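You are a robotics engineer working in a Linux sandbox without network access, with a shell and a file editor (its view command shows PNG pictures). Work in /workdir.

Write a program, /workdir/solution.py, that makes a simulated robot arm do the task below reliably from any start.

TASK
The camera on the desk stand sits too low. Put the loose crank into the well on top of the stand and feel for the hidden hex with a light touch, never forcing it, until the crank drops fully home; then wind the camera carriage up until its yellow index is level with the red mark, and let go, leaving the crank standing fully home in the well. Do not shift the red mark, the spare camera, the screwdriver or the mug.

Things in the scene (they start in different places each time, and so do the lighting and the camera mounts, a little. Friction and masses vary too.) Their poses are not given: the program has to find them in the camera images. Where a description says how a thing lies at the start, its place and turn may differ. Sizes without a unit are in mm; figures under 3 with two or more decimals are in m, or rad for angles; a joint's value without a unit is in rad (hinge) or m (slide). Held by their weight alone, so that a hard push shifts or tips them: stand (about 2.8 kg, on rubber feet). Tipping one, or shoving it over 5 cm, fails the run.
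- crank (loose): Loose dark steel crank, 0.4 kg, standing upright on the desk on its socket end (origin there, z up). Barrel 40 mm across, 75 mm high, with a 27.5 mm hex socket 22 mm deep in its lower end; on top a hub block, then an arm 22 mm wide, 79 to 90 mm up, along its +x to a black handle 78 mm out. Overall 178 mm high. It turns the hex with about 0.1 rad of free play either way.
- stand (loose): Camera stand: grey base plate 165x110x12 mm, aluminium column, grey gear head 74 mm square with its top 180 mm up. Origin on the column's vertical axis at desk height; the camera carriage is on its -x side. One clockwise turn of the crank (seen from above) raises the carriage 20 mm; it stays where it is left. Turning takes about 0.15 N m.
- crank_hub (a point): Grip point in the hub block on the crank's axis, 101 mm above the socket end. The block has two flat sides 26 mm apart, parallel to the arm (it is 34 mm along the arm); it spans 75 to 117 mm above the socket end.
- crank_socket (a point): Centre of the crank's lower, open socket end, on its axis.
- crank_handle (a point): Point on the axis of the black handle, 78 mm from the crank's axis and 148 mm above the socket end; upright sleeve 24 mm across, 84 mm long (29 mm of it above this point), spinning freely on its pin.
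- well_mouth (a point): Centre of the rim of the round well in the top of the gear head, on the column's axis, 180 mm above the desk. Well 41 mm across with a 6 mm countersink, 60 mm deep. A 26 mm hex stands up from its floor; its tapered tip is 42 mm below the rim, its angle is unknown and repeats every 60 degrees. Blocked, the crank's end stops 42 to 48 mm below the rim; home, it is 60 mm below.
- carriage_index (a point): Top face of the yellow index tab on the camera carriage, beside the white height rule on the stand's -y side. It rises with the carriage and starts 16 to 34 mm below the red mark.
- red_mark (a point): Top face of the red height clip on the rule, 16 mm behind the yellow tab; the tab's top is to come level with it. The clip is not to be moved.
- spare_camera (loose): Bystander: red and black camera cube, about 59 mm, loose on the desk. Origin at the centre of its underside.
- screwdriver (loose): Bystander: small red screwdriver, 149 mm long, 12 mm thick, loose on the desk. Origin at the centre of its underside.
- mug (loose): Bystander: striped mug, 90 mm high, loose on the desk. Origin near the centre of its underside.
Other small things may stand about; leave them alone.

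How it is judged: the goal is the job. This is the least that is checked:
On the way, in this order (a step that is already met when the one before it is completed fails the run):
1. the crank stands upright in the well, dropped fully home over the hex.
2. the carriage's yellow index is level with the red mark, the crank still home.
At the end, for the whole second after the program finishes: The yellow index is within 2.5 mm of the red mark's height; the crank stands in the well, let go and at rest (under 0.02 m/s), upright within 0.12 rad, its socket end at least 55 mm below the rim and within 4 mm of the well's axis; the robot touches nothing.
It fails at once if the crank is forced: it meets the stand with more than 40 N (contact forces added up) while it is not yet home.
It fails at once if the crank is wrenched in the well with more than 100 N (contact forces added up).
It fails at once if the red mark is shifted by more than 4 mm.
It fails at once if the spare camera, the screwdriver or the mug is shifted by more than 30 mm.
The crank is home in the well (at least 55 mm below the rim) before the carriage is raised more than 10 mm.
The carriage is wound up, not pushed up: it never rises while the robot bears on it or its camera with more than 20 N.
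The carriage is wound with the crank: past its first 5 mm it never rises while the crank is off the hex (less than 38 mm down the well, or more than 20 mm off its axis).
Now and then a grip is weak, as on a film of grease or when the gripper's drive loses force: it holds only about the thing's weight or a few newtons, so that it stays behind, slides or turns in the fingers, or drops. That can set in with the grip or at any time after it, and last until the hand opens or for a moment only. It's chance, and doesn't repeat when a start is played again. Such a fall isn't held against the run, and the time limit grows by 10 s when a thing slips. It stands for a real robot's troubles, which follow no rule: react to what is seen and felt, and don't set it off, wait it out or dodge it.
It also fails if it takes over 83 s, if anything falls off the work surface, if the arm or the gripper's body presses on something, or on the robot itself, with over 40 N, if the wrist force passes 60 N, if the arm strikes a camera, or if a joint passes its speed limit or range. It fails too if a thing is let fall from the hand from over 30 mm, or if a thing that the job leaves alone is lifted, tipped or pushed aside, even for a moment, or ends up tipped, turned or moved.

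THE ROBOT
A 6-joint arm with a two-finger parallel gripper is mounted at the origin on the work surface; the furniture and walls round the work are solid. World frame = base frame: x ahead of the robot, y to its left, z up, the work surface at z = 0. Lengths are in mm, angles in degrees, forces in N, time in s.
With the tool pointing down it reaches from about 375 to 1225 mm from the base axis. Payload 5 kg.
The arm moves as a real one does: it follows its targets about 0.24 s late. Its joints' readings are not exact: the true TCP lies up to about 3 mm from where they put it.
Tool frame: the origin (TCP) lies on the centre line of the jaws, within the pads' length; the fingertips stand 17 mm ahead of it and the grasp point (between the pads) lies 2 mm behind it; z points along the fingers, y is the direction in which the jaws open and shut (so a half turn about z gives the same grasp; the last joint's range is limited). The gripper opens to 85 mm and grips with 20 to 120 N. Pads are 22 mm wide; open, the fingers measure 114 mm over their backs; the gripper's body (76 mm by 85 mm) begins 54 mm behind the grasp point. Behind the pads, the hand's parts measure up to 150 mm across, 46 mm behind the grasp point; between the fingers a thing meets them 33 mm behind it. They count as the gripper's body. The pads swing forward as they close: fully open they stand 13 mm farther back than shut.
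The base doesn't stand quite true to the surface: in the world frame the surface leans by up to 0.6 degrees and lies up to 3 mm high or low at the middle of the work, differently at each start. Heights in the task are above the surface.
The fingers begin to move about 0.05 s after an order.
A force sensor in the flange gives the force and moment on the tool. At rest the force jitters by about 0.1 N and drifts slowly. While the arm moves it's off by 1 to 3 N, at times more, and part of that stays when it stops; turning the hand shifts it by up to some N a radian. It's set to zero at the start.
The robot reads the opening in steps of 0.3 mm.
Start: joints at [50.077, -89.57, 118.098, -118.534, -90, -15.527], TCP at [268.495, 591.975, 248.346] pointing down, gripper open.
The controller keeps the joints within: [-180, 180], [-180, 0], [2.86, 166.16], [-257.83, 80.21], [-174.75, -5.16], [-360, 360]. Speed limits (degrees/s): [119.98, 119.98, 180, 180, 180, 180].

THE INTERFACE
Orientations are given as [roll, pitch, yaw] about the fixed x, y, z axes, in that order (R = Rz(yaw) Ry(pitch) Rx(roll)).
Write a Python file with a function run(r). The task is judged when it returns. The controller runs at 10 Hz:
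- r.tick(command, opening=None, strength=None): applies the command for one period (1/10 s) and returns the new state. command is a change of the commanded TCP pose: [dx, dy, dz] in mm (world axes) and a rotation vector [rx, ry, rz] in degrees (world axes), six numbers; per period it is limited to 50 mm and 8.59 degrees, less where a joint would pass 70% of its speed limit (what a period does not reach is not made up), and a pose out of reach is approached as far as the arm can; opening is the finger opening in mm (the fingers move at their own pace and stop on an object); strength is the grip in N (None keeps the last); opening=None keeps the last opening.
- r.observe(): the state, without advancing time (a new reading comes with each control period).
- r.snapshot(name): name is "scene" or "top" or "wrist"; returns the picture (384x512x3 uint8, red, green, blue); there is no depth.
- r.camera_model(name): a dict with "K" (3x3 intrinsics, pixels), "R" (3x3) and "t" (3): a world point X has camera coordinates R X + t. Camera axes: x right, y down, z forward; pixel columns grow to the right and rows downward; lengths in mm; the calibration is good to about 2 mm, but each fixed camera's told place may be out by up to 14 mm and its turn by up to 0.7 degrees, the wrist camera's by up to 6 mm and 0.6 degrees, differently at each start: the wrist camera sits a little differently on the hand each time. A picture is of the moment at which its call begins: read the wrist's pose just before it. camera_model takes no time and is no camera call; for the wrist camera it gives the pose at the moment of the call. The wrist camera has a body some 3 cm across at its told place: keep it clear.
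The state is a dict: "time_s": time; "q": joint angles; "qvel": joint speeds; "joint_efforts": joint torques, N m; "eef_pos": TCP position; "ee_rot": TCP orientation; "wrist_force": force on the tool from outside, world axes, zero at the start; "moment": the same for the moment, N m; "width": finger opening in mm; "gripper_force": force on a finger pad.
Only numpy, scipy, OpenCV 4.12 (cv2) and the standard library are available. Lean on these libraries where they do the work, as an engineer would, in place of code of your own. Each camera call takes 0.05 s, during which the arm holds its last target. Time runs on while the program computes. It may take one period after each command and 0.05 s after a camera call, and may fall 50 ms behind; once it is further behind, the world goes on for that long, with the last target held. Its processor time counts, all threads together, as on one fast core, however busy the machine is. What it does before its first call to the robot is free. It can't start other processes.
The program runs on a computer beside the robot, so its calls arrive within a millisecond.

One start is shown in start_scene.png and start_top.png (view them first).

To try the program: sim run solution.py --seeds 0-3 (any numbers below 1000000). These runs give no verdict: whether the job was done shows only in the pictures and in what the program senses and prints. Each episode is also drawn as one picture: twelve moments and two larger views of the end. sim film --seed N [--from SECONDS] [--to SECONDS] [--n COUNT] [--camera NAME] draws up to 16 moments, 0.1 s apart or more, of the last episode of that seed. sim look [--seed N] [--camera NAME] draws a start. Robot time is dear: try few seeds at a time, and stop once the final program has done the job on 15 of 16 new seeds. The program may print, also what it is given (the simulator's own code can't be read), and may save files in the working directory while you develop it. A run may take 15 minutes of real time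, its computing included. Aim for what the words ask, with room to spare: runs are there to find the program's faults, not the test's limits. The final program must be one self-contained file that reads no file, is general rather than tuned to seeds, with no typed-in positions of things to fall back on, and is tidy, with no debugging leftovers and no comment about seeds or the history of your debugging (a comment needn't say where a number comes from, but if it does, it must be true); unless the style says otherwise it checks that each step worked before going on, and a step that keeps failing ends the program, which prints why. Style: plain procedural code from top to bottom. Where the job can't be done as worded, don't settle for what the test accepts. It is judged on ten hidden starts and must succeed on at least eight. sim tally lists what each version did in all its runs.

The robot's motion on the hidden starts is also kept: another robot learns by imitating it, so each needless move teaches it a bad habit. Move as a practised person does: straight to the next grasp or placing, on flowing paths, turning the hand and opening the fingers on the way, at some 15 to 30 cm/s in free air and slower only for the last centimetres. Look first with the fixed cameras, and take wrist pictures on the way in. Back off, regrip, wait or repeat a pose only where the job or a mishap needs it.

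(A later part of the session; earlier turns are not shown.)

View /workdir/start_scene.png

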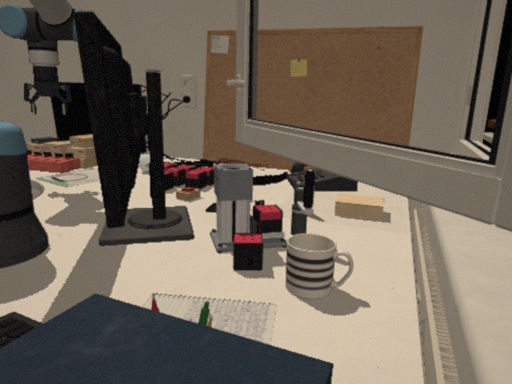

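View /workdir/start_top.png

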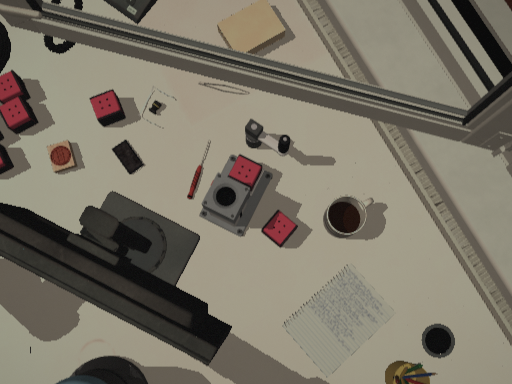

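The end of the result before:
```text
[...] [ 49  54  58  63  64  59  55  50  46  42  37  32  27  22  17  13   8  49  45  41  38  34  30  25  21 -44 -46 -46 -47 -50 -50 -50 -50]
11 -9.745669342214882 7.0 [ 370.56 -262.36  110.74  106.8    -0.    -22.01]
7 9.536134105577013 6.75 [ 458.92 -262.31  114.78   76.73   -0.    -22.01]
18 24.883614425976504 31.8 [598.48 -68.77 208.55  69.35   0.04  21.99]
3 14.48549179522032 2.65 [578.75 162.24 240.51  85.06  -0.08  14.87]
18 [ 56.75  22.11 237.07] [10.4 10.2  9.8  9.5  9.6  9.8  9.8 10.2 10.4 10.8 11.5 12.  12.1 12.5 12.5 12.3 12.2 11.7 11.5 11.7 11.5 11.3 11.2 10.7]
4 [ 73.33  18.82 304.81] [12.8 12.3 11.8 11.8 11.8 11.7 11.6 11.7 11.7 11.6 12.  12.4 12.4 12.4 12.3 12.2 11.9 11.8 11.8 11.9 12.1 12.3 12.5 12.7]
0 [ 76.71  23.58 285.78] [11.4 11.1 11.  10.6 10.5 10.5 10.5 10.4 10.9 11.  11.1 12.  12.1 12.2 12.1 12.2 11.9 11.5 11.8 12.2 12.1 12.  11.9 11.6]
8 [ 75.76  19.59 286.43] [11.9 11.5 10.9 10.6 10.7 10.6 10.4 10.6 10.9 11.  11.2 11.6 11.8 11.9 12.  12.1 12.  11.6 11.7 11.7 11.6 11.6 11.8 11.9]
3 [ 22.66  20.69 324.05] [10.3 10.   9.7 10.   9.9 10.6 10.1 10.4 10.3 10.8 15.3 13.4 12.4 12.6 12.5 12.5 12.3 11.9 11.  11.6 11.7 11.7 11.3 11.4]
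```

```bash
cd /workdir; python3 - <<'E'
from geo import *
D=[pickle.load(open(f'data/s{i}.pkl','rb')) for i in range(24)]
def pr(c,p): q=np.array(c['K'])@(np.array(c['R'])@p+c['t']);return q[:2]/q[2]
N=np.array([.894,-.447,0]);T=np.array([.447,.894,0]);W=lambda n,t,z:n*N+t*T+[0,0,z]
# average of all starts, aligned on the monitor's end
out=[]
for name,g,box in(('top',W(245,-168,400),(60,190,270,384)),('scene',W(250,-168,300),(55,0,200,260))):
    ref=cv2.cvtColor(D[0][name][0],7).astype(np.float32);acc=0;n=0;x0,y0,x1,y1=box
    m=np.zeros(ref.shape,np.uint8);m[y0:y1,x0:x1]=255
    for d in D:
        im=cv2.cvtColor(d[name][0],7).astype(np.float32);s=pr(d[name][1],g)-pr(D[0][name][1],g);A=np.float32([[1,0,s[0]],[0,1,s[1]]])
        try: c,A=cv2.findTransformECC(ref,im,A,cv2.MOTION_AFFINE,(3,60,1e-5),m,5)
        except Exception: continue
        if c>.85: acc=acc+cv2.warpAffine(im,A,(512,384),flags=cv2.WARP_INVERSE_MAP+1);n+=1
    a=acc/n;print(n);b=cv2.resize(np.clip(a/90,0,1)**.6*255,None,fx=4,fy=4,interpolation=2).clip(0,255).astype(np.uint8)[y0*4:y1*4,x0*4:x1*4];out.append(np.pad(b,((0,1040-len(b)),(0,0))))
cv2.imwrite('pics/m.png',np.hstack(out))
c=D[0]['top'][1];off=np.array([-7,2,-12])
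for u,v in((680,910),(645,952),(640,990),(748,975),(716,1050),(415,800),(420,775),(275,708)):
    print((u,v),[(z,int((onz(c,(u-1)/3,(v-1)/3,z+12)+off)@N),int((onz(c,(u-1)/3,(v-1)/3,z+12)+off)@T)) for z in(100,200,300,350,400,440,462)])
S=pickle.load(open('logs/11.pkl','rb'))
for c,s in S['log']:
    if 6.2<s['time_s']<7.7: print(round(s['time_s'],2),s['joint_efforts'])
E
```

View /workdir/pics/m.png

```text
22
23
(680, 910) [(100, 285, -104), (200, 290, -107), (300, 295, -111), (350, 297, -113), (400, 300, -115), (440, 302, -117), (462, 303, -118)]
(645, 952) [(100, 249, -95), (200, 256, -99), (300, 264, -104), (350, 268, -106), (400, 272, -108), (440, 275, -110), (462, 276, -111)]
(640, 990) [(100, 224, -103), (200, 234, -107), (300, 243, -111), (350, 248, -113), (400, 253, -115), (440, 256, -117), (462, 259, -118)]
(748, 975) [(100, 266, -166), (200, 273, -165), (300, 279, -164), (350, 282, -164), (400, 285, -163), (440, 288, -163), (462, 289, -163)]
(716, 1050) [(100, 211, -169), (200, 222, -168), (300, 232, -167), (350, 238, -166), (400, 243, -166), (440, 247, -165), (462, 249, -165)]
(415, 800) [(100, 270, 98), (200, 276, 78), (300, 282, 59), (350, 285, 49), (400, 288, 40), (440, 290, 32), (462, 292, 28)]
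(420, 775) [(100, 287, 103), (200, 292, 83), (300, 296, 63), (350, 299, 54), (400, 301, 44), (440, 303, 36), (462, 304, 32)]
(275, 708) [(100, 283, 218), (200, 288, 189), (300, 293, 161), (350, 295, 147), (400, 298, 133), (440, 300, 121), (462, 301, 115)]
6.25 [  0.3 -29.4 -37.1  -3.    0.2  -0.1]
6.35 [  0.4 -32.4 -37.1  -2.8   0.2  -0. ]
6.45 [  0.4 -34.2 -36.9  -2.7   0.2  -0.1]
6.55 [  0.4 -34.2 -36.1  -2.8   0.2  -0. ]
6.65 [  0.4 -33.8 -35.4  -2.8   0.2  -0. ]
6.75 [  0.2 -32.6 -34.9  -2.9   0.2   0.1]
6.9 [  0.2 -31.7 -34.5  -3.    0.2  -0. ]
7.0 [  0.1 -31.5 -34.4  -3.    0.2  -0. ]
7.1 [ -0.  -29.  -32.6  -3.3   0.2  -0.1]
7.2 [  0.  -28.8 -32.4  -3.4   0.1   0.1]
7.3 [  0.1 -29.9 -32.9  -3.3   0.1   0. ]
7.4 [  0.3 -36.2 -37.7  -3.    0.2  -0. ]
7.5 [  0.5 -37.7 -38.2  -2.8   0.2   0. ]
7.6 [  0.6 -38.5 -39.2  -2.7   0.1   0.1]
```

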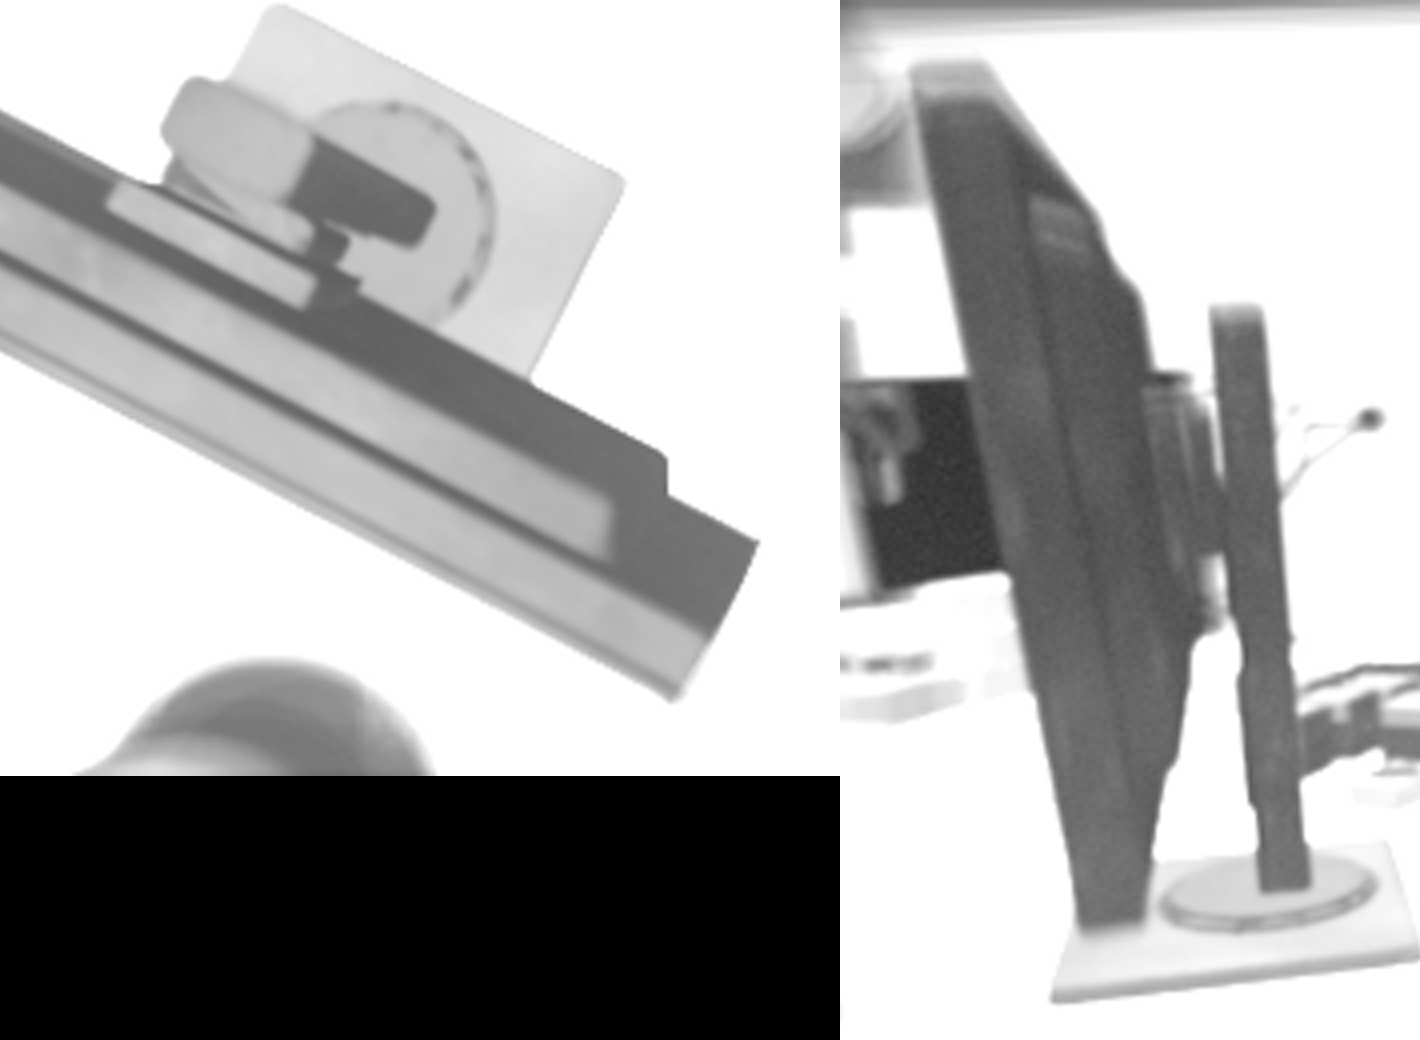

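```bash
cd /workdir; python3 - <<'E'
from ed import *
cut('    (-26.6, (219, -170, 400)','    (-26.6, (270, 70','''    (-26.6, (219, -169, 380), (253, 380, 463)),     # monitor, top of the panel
    (-26.6, (223, -169, 100), (264, 380, 380)),     # monitor, rest of the panel
    (-26.6, (250, -115, 130), (279, 330, 418)),     # monitor, rear housing
''')
cut('GRIPS = np.array','GRIP_FORCE,','''GRIPS = np.array([(0, 0, 104, 0, 0, -lean) for lean in range(0, 51, 2)]
                 + [(-lean**2 / 60, 0, 104 + 0.46 * lean, 180, 0, -lean) for lean in range(0, 29, 2)]
                 + [(0, 0, 113, side, 0, -lean) for side in (90, 270) for lean in range(45, 61, 3)], float)
''')
E
cat > z.py <<'E'
from rp import *
arm=load('11')['arm']
for g in GRIPS[GRIPS[:,3]==180]:
    t=np.radians(-g[5]);print(-g[5],((66-g[0])*np.cos(t)-(177-g[2])*np.sin(t)).round(1),end='; ')
H=[];St=[]
for i in range(24):
    img,cam=pickle.load(open(f'data/s{i}.pkl','rb'))['top'];cam={k:np.array(v) for k,v in cam.items()};H.append(find_crank(img,cam));St.append(find_stand(img,cam))
rng=np.random.default_rng(0);R=[]
for k in range(480):
    cr=H[k%24]+[*rng.normal(0,8,2),0,rng.uniform(0,360)];st=St[k%24]
    if np.hypot(*(place([78,0,0],cr)-st[:3])[:2])<75 :continue
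    hs=np.array([hand_for(cr,g) for g in GRIPS]);c=clearance(arm,np.array([hs,hs+[0,0,60,0,0,0],hs+[0,0,125,0,0,0]]),st).min(0);x=GRIPS[:,3]%180!=0
    R.append([c[GRIPS[:,5]==0].max(),c[~x].max(),c.max()])
R=np.array(R);print()
for th in(-10,-5,0,5,10,20):print(th,(R<th).mean(0).round(3).tolist())
E
python3 z.py
```

```text
-0.0 66.0; 2.0 63.5; 4.0 61.1; 6.0 58.9; 8.0 56.8; 10.0 54.8; 12.0 52.9; 14.0 51.1; 16.0 49.5; 18.0 47.9; 20.0 46.5; 22.0 45.1; 24.0 43.9; 26.0 42.7; 28.0 41.6; 
-10 [0.221, 0.032, 0.002]
-5 [0.278, 0.047, 0.006]
0 [0.325, 0.054, 0.006]
5 [0.364, 0.071, 0.015]
10 [0.409, 0.086, 0.041]
20 [0.589, 0.176, 0.156]
```

```bash
cd /workdir; cat > z.py <<'E'
from rp import *
ims=[]
for k in('0','3','7','8','11','18'):
    S=load(k);w=S['world'];P=[p for p in S['pics'] if p[0]=='scene'];c=project(P[0][2],place([-75,0,95],w['stand']))
    ims.append(np.vstack([cv2.resize(cv2.getRectSubPix(p[1],(70,70),tuple(c.round())),None,fx=5,fy=5,interpolation=2) for p in P[:2]]))
cv2.imwrite('pics/m.png',np.hstack(ims)[:,:,::-1])
E
python3 z.py
```

View /workdir/pics/m.png

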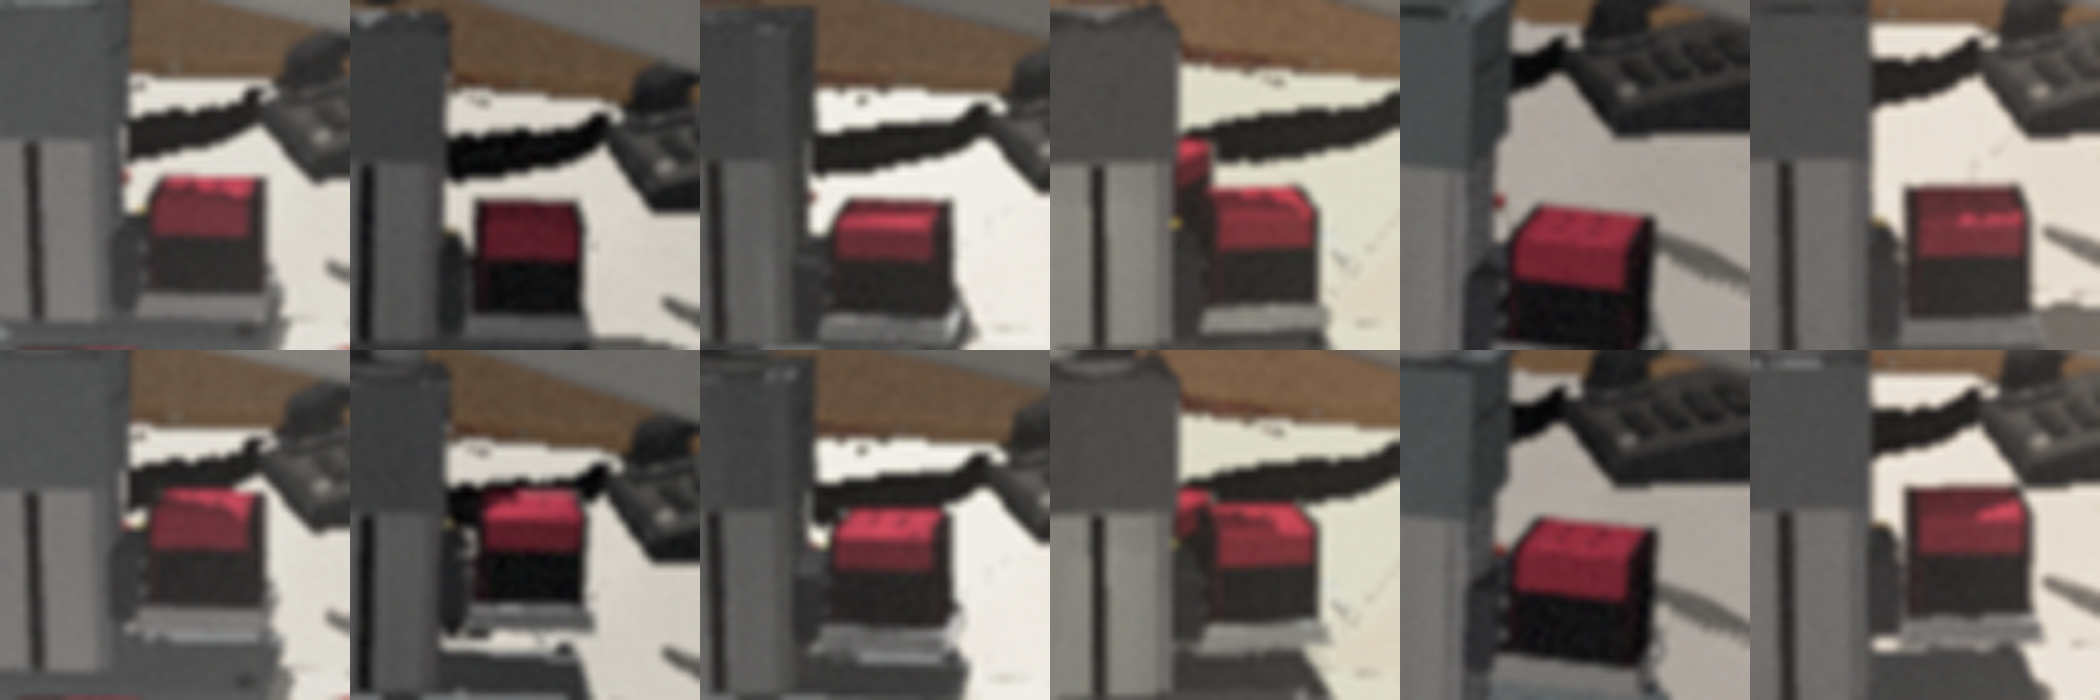

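```bash
cd /workdir; python3 - <<'E'
from ed import *
cut('def look_at(','# ---------------------------------------------------------------- reading the rule','''def look_at(r, arm, world, name, spacing):
    """Sight the stand or the crank if it is in clear view and the camera has moved on; True if a picture was taken."""
    camera = remounted(camera_of(r, "wrist"), world["mount"])
    points, eye = place((WELL_EDGES if name == "stand" else HUB_EDGES)[:, :3], world[name]), eye_of(camera)
    if (np.linalg.norm(eye - points.mean(0)) > 300 or np.linalg.norm(eye - arm["eyes"].get(name, 0)) < spacing
            or not unhidden(arm, world, project(camera, points), 3).all()):
        return False
    arm["eyes"][name] = eye
    sight(arm, world, name, *picture(r, "wrist"))
    return True


# ---------------------------------------------------------------- the crank in the hand

def grip_camera(arm, world, grip):
    """The wrist camera's model in the frame of a crank held with this grip."""
    axes = hand_axes(grip)
    return seen_from(remounted(arm["camera"], world["mount"]), axes.T, -axes.T @ grip[:3])


def gripped_edges(arm, world, grip):
    """The crank's edges that the wrist camera can see with this grip, the hub's cap first."""
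    camera = grip_camera(arm, world, grip)
    eye = eye_of(camera)
    edges = np.vstack([HANDLE_EDGES, ARM_EDGES, cylinder_edges(0, 20, 0.5, 45, eye),
                       cylinder_edges(HANDLE_OUT, 10.2, 93, None, eye)])
    points = edges[:, None, None, :3]
    crossings = (CRANK_BOXES - points) / (eye - points)
    entry, leave = crossings.min(2).max(2), crossings.max(2).min(2)
    visible = ~((entry < leave) & (leave > 0)).any(1) & unhidden(arm, world, project(camera, edges[:, :3]), 1)
    return np.vstack([HUB_EDGES, edges[visible]])


def fit_grip(arm, world, shade, grip, spread):
    """The grip near this one that fits the wrist picture, or None if too few of the crank's edges agree with it."""
    def errors(x):
        return ((project(grip_camera(arm, world, x), edges[:, :3]) - found) * normals).sum(1) * good

    fitted = grip
    for reach in (7, 4, 2):
        edges = gripped_edges(arm, world, fitted)
        pixels, normals = edge_pixels(grip_camera(arm, world, fitted), edges)
        found, good = snap_to_edges(shade, pixels, normals, edges[:, 6], reach)
        fitted = robust_fit(errors, fitted, grip, spread)
    agreeing = good & (np.abs(errors(fitted)) < 1.2)
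    print("fit %.2f" % arm["state"]["time_s"], fitted, round(agreeing[:16].mean(), 2), round(agreeing[edges[:, 6] != 0].mean(), 2), round(arm["state"]["width"], 1), round(arm["state"]["gripper_force"]))  # DEV
    return fitted if min(agreeing[:len(HUB_EDGES)].mean(), agreeing[edges[:, 6] != 0].mean()) > 0.6 else None


def best_grip(arm, world, shade, grips, edges, gap):
    """Of these grips, the one that puts the crank's edges on the most contrast."""
    camera, axes = remounted(arm["camera"], world["mount"]), hand_axes(grips)
    pixels = project(camera, (edges[:, :3] - grips[:, None, :3]) @ axes)
    along = project(camera, (edges[:, :3] + edges[:, 3:6] - grips[:, None, :3]) @ axes) - pixels
    normals = along[..., ::-1] * [-1, 1] / np.maximum(np.linalg.norm(along, axis=2, keepdims=True), 1e-6)
    in_view = (np.abs(pixels - [256, 192]) < [250, 186]).all(2)
    contrast = edge_contrast(shade, pixels, normals, edges[:, 6], gap) + edge_contrast(shade, pixels, normals, edges[:, 6])
    return grips[(contrast * in_view).sum(1).argmax()]


def slipped_grip(arm, world, shade, grip):
    """The grip after the crank has slid or swung between the pads, or None if it is no longer there."""
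    slides = np.array([(x, 0, z, 0, 0, 0) for x in range(-14, 15) for z in range(-20, 34)])
    grip = best_grip(arm, world, shade, grip + slides, HUB_EDGES, 2.5)
    cap = hand_axes(grip).T @ (HUB_CAP * UP - grip[:3])
    sightline = cap - eye_of(arm["camera"])
    grips = np.repeat(grip + np.outer(np.arange(-40, 40, 0.5), [0, 0, 0, 0, 0, 1]), 9, 0)
    caps = cap + np.outer(np.tile(np.linspace(-0.05, 0.05, 9), len(grips) // 9), sightline)
    grips[:, :3] = HUB_CAP * UP - np.einsum("nij,nj->ni", hand_axes(grips), caps)
    return fit_grip(arm, world, shade, best_grip(arm, world, shade, grips, SEARCH_EDGES, 4), LOOSE)


def crank_in_well(r, arm, world, crank):
    """The pose of the crank standing free in the well under the open hand, given its axis and its rough yaw."""
    shade, hand = grey(r.snapshot("wrist")), hand_now(arm)
    heights = world["stand"][2] + RIM - np.arange(HEX_TIP - 6, WELL_DEPTH + 3, 0.5)
    grip = best_grip(arm, world, shade, np.array([grip_on([*crank[:2], z, crank[3]], hand) for z in heights]), HUB_EDGES, 2.5)
    grips = np.array([grip_on([*crank_for(hand, grip)[:3], yaw], hand) for yaw in crank[3] + np.arange(-50, 50, 0.5)])
    grip = fit_grip(arm, world, shade, best_grip(arm, world, shade, grips, SEARCH_EDGES, 4), np.array([0.4, 0.4, 2, 3, 0.3, 0.3]))
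    if grip is None:
        give_up("the crank is not to be seen in the well")
    return np.array([*crank[:2], hand[2] - grip[2], hand[3] - grip[3]])


''')
cut('def cylinder_edges','EDGES = {','''def cylinder_edges(x, radius, bottom, top, eye):
    """Outline of a dark upright cylinder seen from above and aside: its near lower rim and, up to top, its sides."""
    towards = np.degrees(np.arctan2(eye[1], eye[0] - x))
    half = np.degrees(np.arccos(min(radius / np.hypot(eye[0] - x, eye[1]), 1)))
    edges = [arc_edges(x, bottom, radius, towards + np.linspace(-half, half, 12 if half > 40 else 0), 1)]
    if top is not None and half > 40:
        a, b = radius * heading(np.array([towards + half, towards - half])) + [x, 0, 0]
        edges += [line_edges(a + (bottom + 8) * UP, a + top * UP, 5, 1), line_edges(b + top * UP, b + (bottom + 8) * UP, 5, 1)]
    return np.vstack(edges)


AROUND = np.arange(0, 360, 22.5)
WELL_EDGES = arc_edges(0, 173.8, 20.2, np.arange(0, 360, 11.25), 1)
HUB_EDGES, HANDLE_EDGES = arc_edges(0, HUB_CAP, 6.7, AROUND, -1), arc_edges(HANDLE_OUT, CRANK_TOP, 3.85, AROUND, -1)
BLOCK_EDGES = rectangle_edges(16.5, 12.9, 114.8, 3)
ARM_EDGES = np.vstack([line_edges((28, y, 90), (56, y, 90), 6) for y in (-11, 11)])
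SEARCH_EDGES = np.vstack([HUB_EDGES, HANDLE_EDGES, BLOCK_EDGES, ARM_EDGES,
                          arc_edges(0, 0.5, 20, AROUND, 1), arc_edges(HANDLE_OUT, 93, 10.2, AROUND, 1)])
''')
sub('np.vstack([arc_edges(0, 173.8, 20.2, np.arange(0, 360, 11.25), 1), rectangle_edges(37, 37, RIM, 6)])','np.vstack([WELL_EDGES, rectangle_edges(37, 37, RIM, 6)])',
'np.vstack([CAPS, rectangle_edges(16.5, 12.9, 114.8, 3)])','np.vstack([HUB_EDGES, HANDLE_EDGES, BLOCK_EDGES])',
'''def edge_contrast(shade, pixels, normals, polarity):
    step = np.log((sample(shade, pixels + 1.5 * normals) + 10) / (sample(shade, pixels - 1.5 * normals) + 10))''','''def edge_contrast(shade, pixels, normals, polarity, gap=1.5):
    step = np.log((sample(shade, pixels + gap * normals) + 10) / (sample(shade, pixels - gap * normals) + 10))''',
'''def crank_for(hand, grip):''','''def grip_on(crank, hand):
    """The grip that a hand with this pose has on an upright crank with this pose."""
    return np.concatenate([turn_z(-crank[3]) @ (hand[:3] - crank[:3]), [hand[3] - crank[3]], hand[4:]])


def crank_for(hand, grip):''',
'''GRIP_FORCE, GRIP_OPENING, WIDE_OPEN = 45.0, 52.0, 85.0
''','''GRIP_FORCE, FULL_FORCE, GRIP_OPENING, WIDE_OPEN = 45.0, 120.0, 52.0, 85.0
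FIRM, LOOSE = np.array([[0.3, 0.2, 0.5, 0.5, 0.05, 0.15], [2, 0.5, 2, 1, 0.05, 1]])    # how far a grip may be from a guess
''',
'''    (-14.4, (723, -700, 155), (800, 430, 1500)),    # open window sash
    (-14.4, (680, 220, 350), (723, 430, 460)),      # its handle
''','''    (SASH_AZIMUTH, (SASH_DISTANCE, -700, 155), (800, 430, 1500)),   # open window sash
    (SASH_AZIMUTH, (680, 220, 350), (SASH_DISTANCE, 430, 460)),     # its handle
''','FURNITURE = [','SASH_AZIMUTH, SASH_DISTANCE = -14.4, 723.0\nFURNITURE = [',
'''        world["top_error"] = (world["stand"] - earlier["stand"]) * [1, 1, 0, 0]
        world["crank"] = world["crank"] + world["top_error"]
''','''        if not views_of(world, "crank"):
            world["crank"] = world["crank"] + (world["stand"] - earlier["stand"]) * [1, 1, 0, 0]
''',
'''    crank, score = match_crank(shade, camera, spots.reshape(-1, 3))
    if score < 0.78:
        give_up("there is no upright crank in the top picture")
    return crank
''','''    crank, score = match_crank(shade, camera, spots.reshape(-1, 3))
    print("crank score", crank, score)  # DEV
    return crank if score > 0.78 else None
''','"""The pose of the crank standing on the desk."""','"""The pose of the crank standing on the desk, or None."""')
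cut('def carriage_rise','# ---------------------------------------------------------------- moving','''def carriage_height(r, stand):
    """A measure of the carriage's height: that of the red-over-black edge on its camera, in the scene picture."""
    image, camera = picture(r, "scene")
    low, high = project(camera, place([(-75, 30, 60), (-75, 30, 110)], stand))
    red = cv2.blur(np.float32(image[..., 0]) - image[..., 1], (15, 1))
    top, left = int(high[1]) - 6, int(low[0]) - 12
    window = red[top:int(low[1]) + 12, left:left + 25]
    dark = cv2.blur(grey(image), (15, 1))[top + 4:int(low[1]) + 13, left:left + 25] < 50
    row, column = np.unravel_index(((window[:-3] - window[3:]) * dark).argmax(), dark.shape)
    steps = np.maximum(-np.diff(red[top + row - 1:top + row + 5, left + column]), 1e-3)
    return (low[1] - top - row - np.average(np.arange(5), weights=steps**2)) * 50 / (low[1] - high[1])


''')
cut('def choose_grip','','''def choose_grip(arm, world, start):
    """The most upright grip on the standing crank that leaves the arm room, and that room."""
    grips = GRIPS.copy()
    grips[:, 3] = nearest_turn(world["crank"][3] + grips[:, 3], 170) - world["crank"][3]
    hands = np.array([hand_for(world["crank"], grip) for grip in grips])
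    above = hands + [0, 0, HOVER, 0, 0, 0]
    paths = np.concatenate([np.linspace(start, above, 4)[2:], np.linspace(above, hands, 3)[1:]])
    room = clearance(arm, paths, world["stand"]).min(0)
    lean, across = np.abs(grips[:, 5]), GRIPS[:, 3] % 180 != 0
    turning = np.abs(hands[:, 3] - start[3]) + np.maximum(200 - hands[:, 3], 0)    # now, and later for the winding
    cost = (20 * (lean > 0) + 0.5 * lean + 30 * across + 0.05 * turning
            + 3 * np.maximum(16 - room, 0) + 12 * np.maximum(7 - room, 0))
    print("grip", grips[cost.argmin()], round(room[cost.argmin()]), hands[cost.argmin()])  # DEV
    return grips[cost.argmin()], room[cost.argmin()]


def is_upright(grip):
    return abs(grip[5]) < 1.9 and np.hypot(*grip[:2]) < 4 and abs(grip[2] - GRIPS[0, 2]) < 8


def wrist_range(stand, grip):
    """The crank's least and greatest yaw in the well that the last joint allows with this grip."""
    return base_angle(stand[:3]) - grip[3] + np.array([-WRIST_LIMIT, WRIST_LIMIT])


def sash_range(stand, yaw):
    """The crank's least and greatest yaw in the well, around this one, that keep its handle off the sash."""
    space = SASH_DISTANCE - heading(SASH_AZIMUTH) @ stand[:3] - HANDLE_ROOM
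    if space >= HANDLE_OUT:
        return -np.inf, np.inf
    away, half = nearest_turn(SASH_AZIMUTH + 180, yaw), 180 - np.degrees(np.arccos(space / HANDLE_OUT))
    return away - half, away + half


def carry_route(world, yaw):
    """Crank poses from the desk to just above the well."""
    start, mouth = world["crank"], world["stand"][:3] + RIM * UP
    away = (start[:3] - mouth) * [1, 1, 0]
    near = min(100 / np.linalg.norm(away), 1)
    return np.array([start + [0, 0, 135, 0], [*(mouth + near * away + 35 * UP), yaw + 0.6 * near * (start[3] - yaw)],
                     [*(mouth + 28 * UP), yaw], [*(mouth + 10 * UP), yaw]])


def entry_yaw(arm, world, grip, rise):
    """The crank's yaw at the well: one that leaves the last joint its travel and the handle and a leaning hand their room."""
    stand, start = world["stand"], world["crank"][3]
    low, high = wrist_range(stand, grip)
    wanted = min(low + rise * DEGREES_PER_MM + FREE_PLAY + 70, high)
    yaws = np.arange(high - 330, high + 1, 5) if is_upright(grip) else np.arange(high - 385, high - 20, 10)
    yaws = np.append(yaws, np.clip(start, yaws[0], yaws[-1]))
    limits = np.array([sash_range(stand, yaw) for yaw in yaws])
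    cost = 0.1 * np.abs(yaws - start) + 30 * (yaws < wanted) + 1000 * ((yaws - 75 < limits[:, 0]) | (yaws > limits[:, 1]))
    if not is_upright(grip):
        hands = []
        for yaw in yaws:
            route = carry_route(world, yaw)
            seated = [[*(stand[:3] + (RIM - WELL_DEPTH) * UP), yaw - turned] for turned in (0, 25, 50, 75)]
            hands.append([hand_for(pose, grip) for pose in [*route, (route[0] + route[1]) / 2, *seated]])
        room = clearance(arm, hands, stand).min(1)
        cost += 3 * np.maximum(25 - room, 0) + 12 * np.maximum(10 - room, 0)
        print("room", round(room[cost.argmin()]), end=" ")  # DEV
    print("entry", round(yaws[cost.argmin()]), round(wanted), round(start))  # DEV
    return yaws[cost.argmin()]


# ---------------------------------------------------------------- the steps of the job

def travel(r, arm, waypoints, speed, **gripper):
    """Glide through the waypoints and stop at the last."""
    for number, waypoint in enumerate(waypoints, 1):
        while not glide(r, arm, waypoint, speed, stop=number == len(waypoints), **gripper):
            pass


def raised(pose, height):
    return np.concatenate([pose[:3] + height * UP, pose[3:]])


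def fly_in(r, arm, world):
    """Pass the monitor and the rule and cross the well towards the crank; returns the pictures of the rule."""
    view, rule_pictures = rule_view(arm, world["stand"]), []
    while not glide(r, arm, np.array([*WAY_IN, view[3], 0, 8])):
        pass
    backdrop = r.snapshot("wrist")
    over_well = np.array([*(world["stand"][:3] + [-15, 20, 245]), view[3], 0, 0])
    grip, _ = choose_grip(arm, world, over_well)
    over_well[3] += np.clip(world["crank"][3] + grip[3] - view[3], 0, 70)
    for goal, speed in ((view, FAST), (over_well, 22)):
        while not glide(r, arm, goal, speed):
            camera = camera_of(r, "wrist")
            marks, eye = place([MARKS], world["stand"]), eye_of(camera)
            sightline = eye - marks[0]
            if (np.linalg.norm(sightline) < 400 and np.hypot(*sightline[:2]) > 0.7 * sightline[2]
                    and np.linalg.norm(eye - arm["eyes"].get("rule", 0)) > 22 and len(rule_pictures) < 5
                    and unhidden(arm, world, project(camera, marks), 8).all()):
                arm["eyes"]["rule"] = eye
                rule_pictures.append(picture(r, "wrist"))
                if not views_of(world, "fingers"):
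                    sight(arm, world, "fingers", np.maximum(backdrop, rule_pictures[-1][0]), arm["camera"])
            else:
                look_at(r, arm, world, "stand", 35)
    return rule_pictures


def reach_for_crank(r, arm, world):
    """Bring the open hand down over the hub, sighting well and crank on the way; returns the grip."""
    planned_at, hovering = np.full(2, np.inf), True
    while True:
        if np.linalg.norm(world["crank"][:2] - planned_at) > 3 and hand_now(arm)[2] > 190:
            planned_at = world["crank"][:2]
            grip, room = choose_grip(arm, world, arm["trail"][-1])
            hovering = True
        goal, sighted = hand_for(world["crank"], grip), views_of(world, "stand") and views_of(world, "crank")
        if hovering:
            hovering = not glide(r, arm, raised(goal, HOVER), 24)
        elif not sighted or room < -8:
            if glide(r, arm, raised(goal, HOVER - 25), 10, stop=True):
                give_up("there is no room to grip the crank" if sighted else "the wrist camera missed the well or the crank")
        elif glide(r, arm, goal, 15, stop=True, opening=GRIP_OPENING if hand_now(arm)[2] < goal[2] + 85 else WIDE_OPEN):
            look_at(r, arm, world, "crank", 25)
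            return grip_on(world["crank"], arm["pose"]) * [1, 0, 1, 0, 0, 0] + grip * [0, 0, 0, 1, 1, 1]
        if views_of(world, "stand") < 3 and look_at(r, arm, world, "stand", 30):
            continue
        if views_of(world, "stand") and hand_now(arm)[2] > goal[2] + 65:
            look_at(r, arm, world, "crank", 30 if views_of(world, "crank") else 5)


def close_hand(r, arm):
    """Close on the hub; True if the fingers stop on it."""
    for _ in range(12):
        before = arm["state"]["width"]
        steer(r, arm, arm["pose"], opening=0, strength=GRIP_FORCE)
        if before < 40 and before - arm["state"]["width"] < 0.5:
            break
    arm["held_width"] = arm["state"]["width"]
    return 22 < arm["held_width"] < 37


def fingers_moved(arm):
    return abs(arm["state"]["width"] - arm["held_width"]) > 2


def open_hand(r, arm):
    for _ in range(10):
        steer(r, arm, arm["pose"], opening=GRIP_OPENING, strength=GRIP_FORCE)
        if arm["state"]["width"] > GRIP_OPENING - 8:
            break


def carry(r, arm, world, grip, rise):
    """Lift the crank and bring it above the well; returns the grip it then has, or None if it was left or lost."""
    route, taken = carry_route(world, entry_yaw(arm, world, grip, rise)), grip
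    for leg, speed in enumerate((18, 24, 22, 8)):
        for period in itertools.count():
            if glide(r, arm, hand_for(route[leg], grip), speed, stop=leg == 3):
                break
            if period % 2 or leg == 0 and period < 2:
                continue
            shade = grey(r.snapshot("wrist"))
            seen = fit_grip(arm, world, shade, taken, FIRM)
            if seen is None or abs(seen[2] - taken[2]) > 3:
                print("SLIP")  # DEV
                steer(r, arm, arm["pose"], strength=FULL_FORCE)
                for i in range(10): slipped_grip(arm, world, grey(r.snapshot("wrist")), taken); steer(r, arm, arm["pose"])  # DEV
                return None
            grip = (grip + seen) / 2
    return grip


def feel_for_hex(r, arm, world, grip, crank):
    """Lower the crank from this pose, and turn it under a light touch, until it drops or stalls; returns its pose."""
    rim, hanging, crank = world["stand"][2] + RIM, [], crank.copy()
    lowest_yaw = max(crank[3] - 135, wrist_range(world["stand"], grip)[0], sash_range(world["stand"], crank[3])[0])
    turning, stalled = 0.0, 0
    for _ in range(150):
        height = crank_for(hand_now(arm), grip)[2]
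        depth, aim = rim - height, rim - crank[2]
        if depth < -1:
            hanging.append(raw_load(arm, grip))
            arm["tare"] = np.mean(hanging[-5:], 0)
        force, _ = socket_load(arm, grip)
        on_hex = HEX_TIP - 4 < depth < HEX_TIP + 9
        stalled = stalled + 1 if force[2] > 5 and not on_hex else 0
        if (depth > WELL_DEPTH - 2.5 or stalled > (1 if depth > WELL_DEPTH - 5 else 20)
                or crank[3] <= lowest_yaw or fingers_moved(arm)):
            break
        if force[2] > 2.5 and on_hex:
            turning = 2.0
        elif force[2] < 1.8 or not on_hex:
            turning = 0.0
        # Slow through the countersink and onto the hex's tip, and while the crank is being centred.
        pace = np.interp(aim, [0, 2, 7, 12, 35, 41, 48, 50], [2, 1.4, 1.4, 4, 4, 0.7, 0.7, 2])
        pace *= np.clip(1.5 - np.linalg.norm(force[:2]) / 4, 0.15, 1)
        crank += yield_to(force) - [0, 0, pace, turning]
        if force[2] > (1.8 if on_hex else 3.5):
            crank[2] = max(crank[2], height - ((TOUCH if on_hex else 8) - force[2]) / STIFFNESS)
        crank[2] = max(crank[2], rim - WELL_DEPTH + 0.8)
        print("  seat %.2f d %.1f aim %.1f" % (arm["state"]["time_s"], depth, aim), force, crank)  # DEV
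        steer(r, arm, hand_for(crank, grip))
    return crank


def is_home(world, crank):
    return world["stand"][2] + RIM - crank[2] > WELL_DEPTH - 5


def let_go(r, arm, world, crank):
    """Open the hand; returns the pose in which the crank is seen to stand in the well."""
    open_hand(r, arm)
    crank = crank_in_well(r, arm, world, crank)
    print("let go %.1f" % arm["state"]["time_s"], crank - world["stand"] * [1, 1, 1, 0])  # DEV
    return crank


def take_hub(r, arm, world, crank, turn):
    """Take the crank in the well with an upright hand that has travel for this turn; returns the grip."""
    def shortfall(grip):
        low, high = wrist_range(world["stand"], grip)
        return crank[3] > high, max(low + turn - crank[3], 0), abs(crank[3] + grip[3] - arm["pose"][3])

    grip = min((GRIPS[0] + [0, 0, 0, 180 * half_turns, 0, 0] for half_turns in range(-8, 9)), key=shortfall)
    goal, hand = hand_for(crank, grip), arm["pose"]
    if abs(goal[3] - hand[3]) > 15:
        straightened = np.array([*goal[:3], hand[3], 0, 0])
        travel(r, arm, [raised(hand, 65), raised(straightened, 75), raised(goal, 75), goal], 16)
    else:
        travel(r, arm, [goal], 15)
    steer(r, arm, goal)
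    arm["tare"] = raw_load(arm)
    if not close_hand(r, arm):
        give_up("the fingers missed the hub in the well")
    return grip


def seat(r, arm, world, grip, crank, turn):
    """Get the crank home over the hex, taking it afresh if it slips; returns the grip and the crank's pose."""
    for _ in range(3):
        crank = feel_for_hex(r, arm, world, grip, crank)
        seen = fit_grip(arm, world, grey(r.snapshot("wrist")), grip, FIRM)
        if seen is not None and is_home(world, crank_for(hand_now(arm), seen)) and not fingers_moved(arm):
            return grip, crank
        print("NOT HOME")  # DEV
        if world["stand"][2] + RIM - crank[2] < 8:
            break
        crank = let_go(r, arm, world, crank)
        grip = take_hub(r, arm, world, crank, turn + 70)
        if is_home(world, crank):
            return grip, crank
    give_up("the crank does not drop home")


def wind(r, arm, grip, crank, yaw):
    """Turn the crank to this yaw, giving way to sideways force, unless it turns in the fingers; returns its pose."""
    grip, crank, pace = grip.copy(), crank.copy(), 0.0
    while abs(yaw - crank[3]) > 0.01 and not fingers_moved(arm):
        force, torque = socket_load(arm, grip)
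        print("  wind %.2f %.0f" % (arm["state"]["time_s"], crank[3]), force, round(torque, 2), crank[:2], grip[:2], arm["state"]["width"])  # DEV
        if np.linalg.norm(force) > 25 or abs(torque) > 1:
            steer(r, arm, hand_now(arm), opening=GRIP_OPENING)
            give_up("the crank binds while it is wound")
        # An off-centre hand pushes one way in the world, an off-centre grip one way in the crank's frame.
        step, left = yield_to(force), yaw - crank[3]
        grip[:3] += 0.3 * turn_z(-crank[3]) @ step[:3]
        pace = min(pace + 1.5, TURN, abs(left), np.sqrt(3 * abs(left)))
        crank += 0.6 * step + [0, 0, np.clip(0.02 * (force[2] - 5), 0, 0.2), np.sign(left) * pace]
        steer(r, arm, hand_for(crank, grip))
    steer(r, arm, arm["pose"])
    return crank


def wind_to_mark(r, arm, world, grip, crank, turn):
    """Wind the seated crank clockwise by this turn, in as many strokes as it takes, and let go of it."""
    stand, goal = world["stand"], crank[3] - turn
    for _ in range(6):
        if is_upright(grip):
            (wrist_low, wrist_high), (sash_low, sash_high) = wrist_range(stand, grip), sash_range(stand, crank[3])
            crank = wind(r, arm, grip, crank, max(goal, wrist_low, sash_low))
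            if goal + LEVEL < crank[3] < sash_low + 1 and not fingers_moved(arm):
                # The sash is in the handle's way: lift off the hex, go back by whole flats, and seat again.
                flats = min(np.ceil((crank[3] - goal) / 60), (min(sash_high, wrist_high) - crank[3] - FREE_PLAY) // 60)
                lifted = crank + [0, 0, WELL_DEPTH - HEX_TIP + 8, 0]
                back = lifted + [0, 0, 0, 60 * flats + FREE_PLAY / 2]
                travel(r, arm, [hand_for(lifted, grip)], 5)
                back = wind(r, arm, grip, lifted, back[3])
                grip, seated = seat(r, arm, world, grip, back, crank[3] - goal)
                crank, goal = seated, goal + 60 * np.round((seated[3] - crank[3] - FREE_PLAY / 2) / 60)
                continue
        crank = let_go(r, arm, world, crank)
        if not is_home(world, crank):
            give_up("the crank is no longer home")
        if abs(crank[3] - goal) < LEVEL:
            return
        grip = take_hub(r, arm, world, crank, crank[3] - goal)
    give_up("the winding was interrupted too often")


def do_job(r):
    state = r.observe()
    pose = np.array([*state["eef_pos"], state["ee_rot"][2], 0, 0])
    arm = {"state": state, "pose": pose, "trail": [pose] * len(SMOOTHING), "eyes": {}, "idle": [],
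           "camera": seen_from(camera_of(r, "wrist"), hand_axes(pose), pose[:3])}
    top = picture(r, "top")
    world = {"stand": find_stand(*top), "crank": find_crank(*top), "mount": np.zeros(6), "sightings": []}
    if world["crank"] is None:
        give_up("there is no upright crank in the top picture")
    r.world, r.arm = world, arm  # DEV

    rule_pictures = fly_in(r, arm, world)
    grip = reach_for_crank(r, arm, world)
    print(world["mount"], world["stand"], world["crank"], [int(views_of(world, n)) for n in EDGES], grip)  # DEV
    steer(r, arm, arm["pose"], opening=0, strength=GRIP_FORCE)
    rise = needed_rise(world, rule_pictures)
    turn = rise * DEGREES_PER_MM + FREE_PLAY
    calibrate_sensor(arm)
    if not close_hand(r, arm):
        give_up("missed")
    grip = carry(r, arm, world, grip, rise)
    if grip is None:
        give_up("lost")

    start_height = carriage_height(r, world["stand"])
    grip, crank = seat(r, arm, world, grip, crank_for(arm["pose"], grip), turn)
    wind_to_mark(r, arm, world, grip, crank, turn)
    travel(r, arm, [raised(arm["pose"], 60)], 15)
    risen = carriage_height(r, world["stand"]) - start_height
    print(f"The carriage had {rise:.1f} mm to go; the scene camera saw it rise {risen:.1f} mm.")
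    if abs(risen - rise) > 3:
        give_up("the scene camera does not confirm the rise")


def run(r):
    try:
        do_job(r)
    except RuntimeError as failure:
        print("Stopped:", failure)
''')
sub('''TOUCH = 5.5                                         # N, while feeling for the hex
''','''HOVER, HANDLE_ROOM = 125.0, 21.0
TOUCH, STIFFNESS = 5.5, 9.0                         # N while feeling for the hex, and N per mm pressed
LEVEL = 12.0                                        # crank angle within which the index counts as level
''')
E
cat > z.py <<'E'
from rp import *
class F:
    def __init__(s,p):s.p=p
    def camera_model(s,n):return s.p[2]
    def snapshot(s,n):return s.p[1]
for k in('0','3','7','8','11','18','4'):
    S=load(k);P=[p for p in S['pics'] if p[0]=='scene'];h=[carriage_height(F(p),S['world']['stand']) for p in P];print(k,np.array(h),h[1]-h[0])
E
python3 z.py; ./go.sh 2,13,11,22 solution.py post.py
```

```text
0 [ 6.98 27.17] 20.18698317515515
3 [-6.44 42.31] 48.748296260329866
7 [-4.88 15.77] 20.647835009744337
8 [ 2.41 19.1 ] 16.68726495589615
11 [-7.97 10.25] 18.21575706064227
18 [ 1.81 27.47] 25.664701892291937
4 [ 1.09 19.5 ] 18.412773173787855
seed 2: ran (11.4 s)
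  peaks (forces smoothed over 0.04 s; joint_speed as a share of its limit): {'wrist_N': 6.85, 'joint_speed': 0.51}
  printed:
    crank score [ 450.  -340.8    0.    10. ] 0.9221602021324549
    grip [ -0.27   0.   105.84 180.     0.    -4.  ] 16 [ 449.74 -340.85  105.84  190.      0.     -4.  ]
    grip [ -0.27   0.   105.84 180.     0.    -4.  ] 16 [ 449.74 -340.85  105.84  190.      0.     -4.  ]
    grip [ -1.07   0.   107.68 180.     0.    -8.  ] 20 [ 436.65 -342.04  107.68  190.      0.     -8.  ]
    [-1.54 -5.52 -1.37  0.15 -0.06  0.23] [ 581.79 -274.68    0.22  123.46] [ 437.69 -342.88   -0.4     9.24] [3, 6, 1] [ -1.71   0.   107.95 180.     0.    -8.  ]
    rule 50.3 111.6 61.38; rule 53.6 79.0 25.37; rule 53.0 78.4 25.44; rule 51.7 77.4 25.66; rule 50.2 75.7 25.49; room 11 entry 109 -36 9
    fit 8.20 [ -1.8   -0.12 109.09 180.83   0.05  -8.47] 1.0 0.97 25.8 10
    fit 8.45 [ -1.83  -0.2  107.55 179.45   0.    -7.89] 0.19 0.51 25.8 9
    SLIP
    fit 8.60 [ -8.3   -0.2  110.18 179.76   0.01  -3.48] 0.62 0.62 13.7 0
    fit 8.75 [  7.96  -0.18 100.14 179.96   0.03  -9.94] 0.31 0.5 0.0 0
    fit 8.90 [  8.13  -0.01  99.47 180.     0.03  -9.86] 0.62 0.55 0.0 0
    fit 9.05 [  7.71  -0.1  100.69 179.92   0.01  -9.61] 0.5 0.5 0.0 0
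    fit 9.20 [  7.91  -0.07 100.08 179.77   0.01  -9.68] 0.62 0.58 0.0 0
    fit 9.35 [  7.98  -0.16  99.94 179.95   0.    -9.46] 0.5 0.55 0.0 0
    fit 9.50 [  7.98  -0.08  99.88 179.91   0.01  -9.69] 0.44 0.5 0.0 0
    fit 9.65 [  8.47   0.29  98.4  180.26   0.03 -10.2 ] 0.5 0.55 0.0 0
    fit 9.80 [  8.03  -0.08 100.   180.04   0.01  -9.77] 0.56 0.55 0.0 0
    fit 9.95 [  8.15   0.    99.83 179.86   0.02  -9.8 ] 0.56 0.55 0.0 0
    Stopped: lost
seed 13: ran (22.4 s)
  peaks (forces smoothed over 0.04 s; joint_speed as a share of its limit): {'wrist_N': 16.54, 'joint_speed': 0.54}
  printed:
    crank score [ 328.  -312.8    0.   306. ] 0.9177462618777499
    grip [ -13.07    0.    116.88 -180.      0.    -28.  ] 9 [ 320.32 -302.23  116.88  126.      0.    -28.  ]
    grip [ -13.07    0.    116.88 -180.      0.    -28.  ] 9 [ 320.32 -302.23  116.88  126.      0.    -28.  ]
    grip [ -13.07    0.    116.88 -180.      0.    -28.  ] 5 [ 308.79 -307.86  116.88  126.      0.    -28.  ]
    [-3.27 -2.41  2.98  0.15  0.09  0.17] [ 486.58 -249.79   -0.22  129.34] [ 315.39 -318.71    1.    305.86] [3, 6, 1] [ -13.24    0.    116.66 -180.      0.    -28.  ]
    rule 54.7 83.2 28.59; rule 54.7 83.3 28.53; rule 54.6 83.2 28.51; rule 53.9 83.1 29.17; rule 53.6 83.0 29.36; room 34 entry 306 379 306
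    fit 8.00 [ -13.04   -0.09  116.39 -180.14    0.    -27.95] 1.0 0.86 24.8 45
    fit 8.25 [ -12.97   -0.07  116.24 -180.1     0.    -27.77] 1.0 1.0 24.8 45
    fit 8.50 [ -12.97   -0.09  116.21 -180.12    0.    -27.76] 1.0 1.0 24.8 45
    fit 8.75 [ -13.     -0.1   116.26 -180.15    0.    -27.79] 1.0 0.95 24.8 45
    fit 9.00 [ -13.01   -0.1   116.26 -180.14    0.    -27.79] 1.0 1.0 24.8 45
    fit 9.35 [ -13.     -0.09  116.23 -180.13    0.    -27.76] 1.0 1.0 24.8 45
    fit 9.60 [ -13.03   -0.09  116.21 -180.13    0.    -27.79] 1.0 0.91 24.8 45
    fit 9.95 [ -13.14   -0.13  116.6  -180.18   -0.    -28.29] 1.0 1.0 24.8 45
    fit 10.20 [ -13.11   -0.13  116.57 -180.18    0.    -28.29] 1.0 1.0 24.8 45
    fit 10.45 [ -13.13   -0.11  116.6  -180.16   -0.    -28.29] 1.0 0.95 24.8 45
    fit 10.70 [ -13.13   -0.11  116.64 -180.15   -0.    -28.29] 1.0 0.95 24.8 45
    fit 16.80 [ -13.17   -0.17  116.82 -180.25    0.    -28.64] 1.0 1.0 24.8 45
    fit 17.05 [  -8.57    9.06  118.81 -228.71    0.87  -29.06] 1.0 0.84 45.4 0
    let go 17.1 [  0.35  -0.95 118.71 316.41]
    Stopped: the fingers missed the hub in the well
seed 11: ran (24.7 s)
  peaks (forces smoothed over 0.04 s; joint_speed as a share of its limit): {'wrist_N': 9.76, 'joint_speed': 0.47}
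  printed:
    crank score [ 354.8 -272.     0.   288. ] 0.907079444928493
    grip [ -13.07    0.    116.88 -180.      0.    -28.  ] -3 [ 350.76 -259.57  116.88  108.      0.    -28.  ]
    grip [ -13.07    0.    116.88 -180.      0.    -28.  ] -3 [ 350.76 -259.57  116.88  108.      0.    -28.  ]
    grip [ -11.27    0.    115.96 -180.      0.    -26.  ] 4 [ 368.38 -259.66  115.96  108.      0.    -26.  ]
    [-1.89 -4.89 -2.63 -0.1   0.12  0.13] [ 486.9  -252.94   -3.5   121.07] [ 372.47 -269.91   -2.41  287.  ] [3, 5, 1] [ -11.28    0.    116.3  -180.      0.    -26.  ]
    rule 58.2 76.2 17.94; rule 57.5 75.6 18.16; rule 56.8 75.3 18.44; rule 56.8 75.0 18.20; rule 56.4 74.5 18.07; room 37 entry 304 187 287
    fit 7.55 [ -11.33   -0.04  116.67 -180.05   -0.    -26.2 ] 1.0 0.96 24.8 46
    fit 7.80 [ -11.33   -0.05  116.66 -180.06   -0.    -26.2 ] 1.0 0.96 24.8 46
    fit 8.05 [ -11.33   -0.06  116.62 -180.07   -0.    -26.2 ] 1.0 0.96 24.8 46
    fit 8.30 [ -11.33   -0.06  116.63 -180.07   -0.    -26.2 ] 1.0 0.96 24.8 46
    fit 8.55 [ -11.33   -0.05  116.63 -180.06   -0.    -26.2 ] 1.0 0.96 24.8 46
    fit 8.80 [ -11.33   -0.05  116.63 -180.06   -0.    -26.2 ] 1.0 0.96 24.8 46
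    fit 9.05 [ -11.33   -0.05  116.63 -180.06   -0.    -26.2 ] 1.0 0.96 24.8 46
    fit 9.40 [ -11.21   -0.05  116.35 -180.06   -0.    -25.79] 1.0 0.71 24.8 46
    fit 9.65 [ -11.35   -0.07  116.68 -180.08   -0.01  -26.24] 1.0 0.83 24.8 46
    fit 9.90 [ -11.39   -0.07  116.79 -180.08   -0.01  -26.41] 1.0 0.88 24.8 46
    fit 10.15 [ -11.39   -0.07  116.8  -180.08   -0.01  -26.4 ] 1.0 0.83 24.8 46
    fit 15.65 [ -11.38   -0.11  117.02 -180.13   -0.01  -26.45] 1.0 0.83 24.8 46
    fit 15.90 [  -9.83   -5.5   120.57 -150.8     1.2   -27.45] 1.0 0.82 45.4 0
    let go 15.9 [  0.59  -0.26 117.21 248.77]
    fit 23.35 [   0.77   -0.4   101.07 -212.43    0.18   -0.42] 1.0 0.58 51.9 0
    Stopped: the crank is not to be seen in the well
seed 22: ran (30.9 s)
  peaks (forces smoothed over 0.04 s; joint_speed as a share of its limit): {'wrist_N': 4.48, 'joint_speed': 0.56}
  printed:
    crank score [ 470.8 -300.     0.   216. ] 0.9282712906139167
    grip [  0.   0. 104.   0.   0.  -6.] 16 [ 470.8 -300.   104.   216.     0.    -6. ]
    grip [  0.   0. 104.   0.   0.  -6.] 16 [ 470.8 -300.   104.   216.     0.    -6. ]
    grip [  0.   0. 104.   0.   0.  -6.] 17 [ 475.06 -293.67  104.    216.      0.     -6.  ]
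    [-1.46 -3.36 -1.81  0.23 -0.2  -0.43] [ 508.45 -183.64   -2.19  142.77] [ 472.55 -292.32   -1.26  217.92] [3, 6, 1] [  0.05   0.   103.83   0.     0.    -6.  ]
    rule 56.1 76.2 20.02; rule 55.9 75.9 20.07; rule 55.9 75.7 19.85; rule 55.9 75.5 19.59; rule 55.5 75.4 19.83; room 65 entry 218 45 218
    fit 7.90 [  0.1    0.23 103.82   0.03   0.04  -6.1 ] 1.0 0.92 25.3 44
    fit 8.15 [  0.04   0.16 103.74  -0.02  -0.    -6.02] 1.0 0.85 25.3 44
    fit 8.40 [  0.08   0.22 103.92   0.06   0.04  -6.09] 1.0 0.9 25.3 44
    fit 8.65 [  0.09   0.2  103.87   0.06   0.03  -6.09] 1.0 0.91 25.3 44
    fit 8.90 [  0.08   0.21 103.86   0.04   0.03  -6.08] 1.0 0.91 25.3 44
    fit 9.15 [  0.09   0.22 103.85   0.05   0.04  -6.09] 1.0 0.92 25.3 44
    fit 9.40 [  0.1    0.17 103.81   0.06   0.02  -6.07] 1.0 0.87 25.3 44
    fit 9.75 [  0.09   0.07 103.78   0.06  -0.04  -6.05] 1.0 0.88 25.3 44
    fit 10.00 [  0.1    0.18 103.8    0.04   0.01  -6.06] 1.0 0.9 25.3 44
    fit 10.25 [  0.09   0.19 103.87   0.06   0.03  -6.07] 1.0 0.92 25.3 44
    fit 10.50 [ -0.07   0.09 103.73  -0.01  -0.01  -5.88] 1.0 0.85 25.3 44
    fit 15.10 [ -0.     0.12 103.77   0.02  -0.01  -5.98] 1.0 0.77 25.3 44
    fit 15.35 [ -0.01   0.49 104.09  -0.14  -0.24  -5.96] 1.0 0.77 46.2 0
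    let go 15.3 [  0.03  -0.24 120.61 214.12]
    fit 21.70 [  0.17   0.41 104.17  -4.7   -0.69   0.26] 1.0 0.82 45.9 0
    let go 21.7 [  -0.37   -0.73  120.67 -149.2 ]
    The carriage had 19.9 mm to go; the scene camera saw it rise 19.0 mm.
    done 22.85
    LEVEL [75.16 75.9 ] 0.74
    LEVEL [75.24 76.05] 0.81
4 run
```

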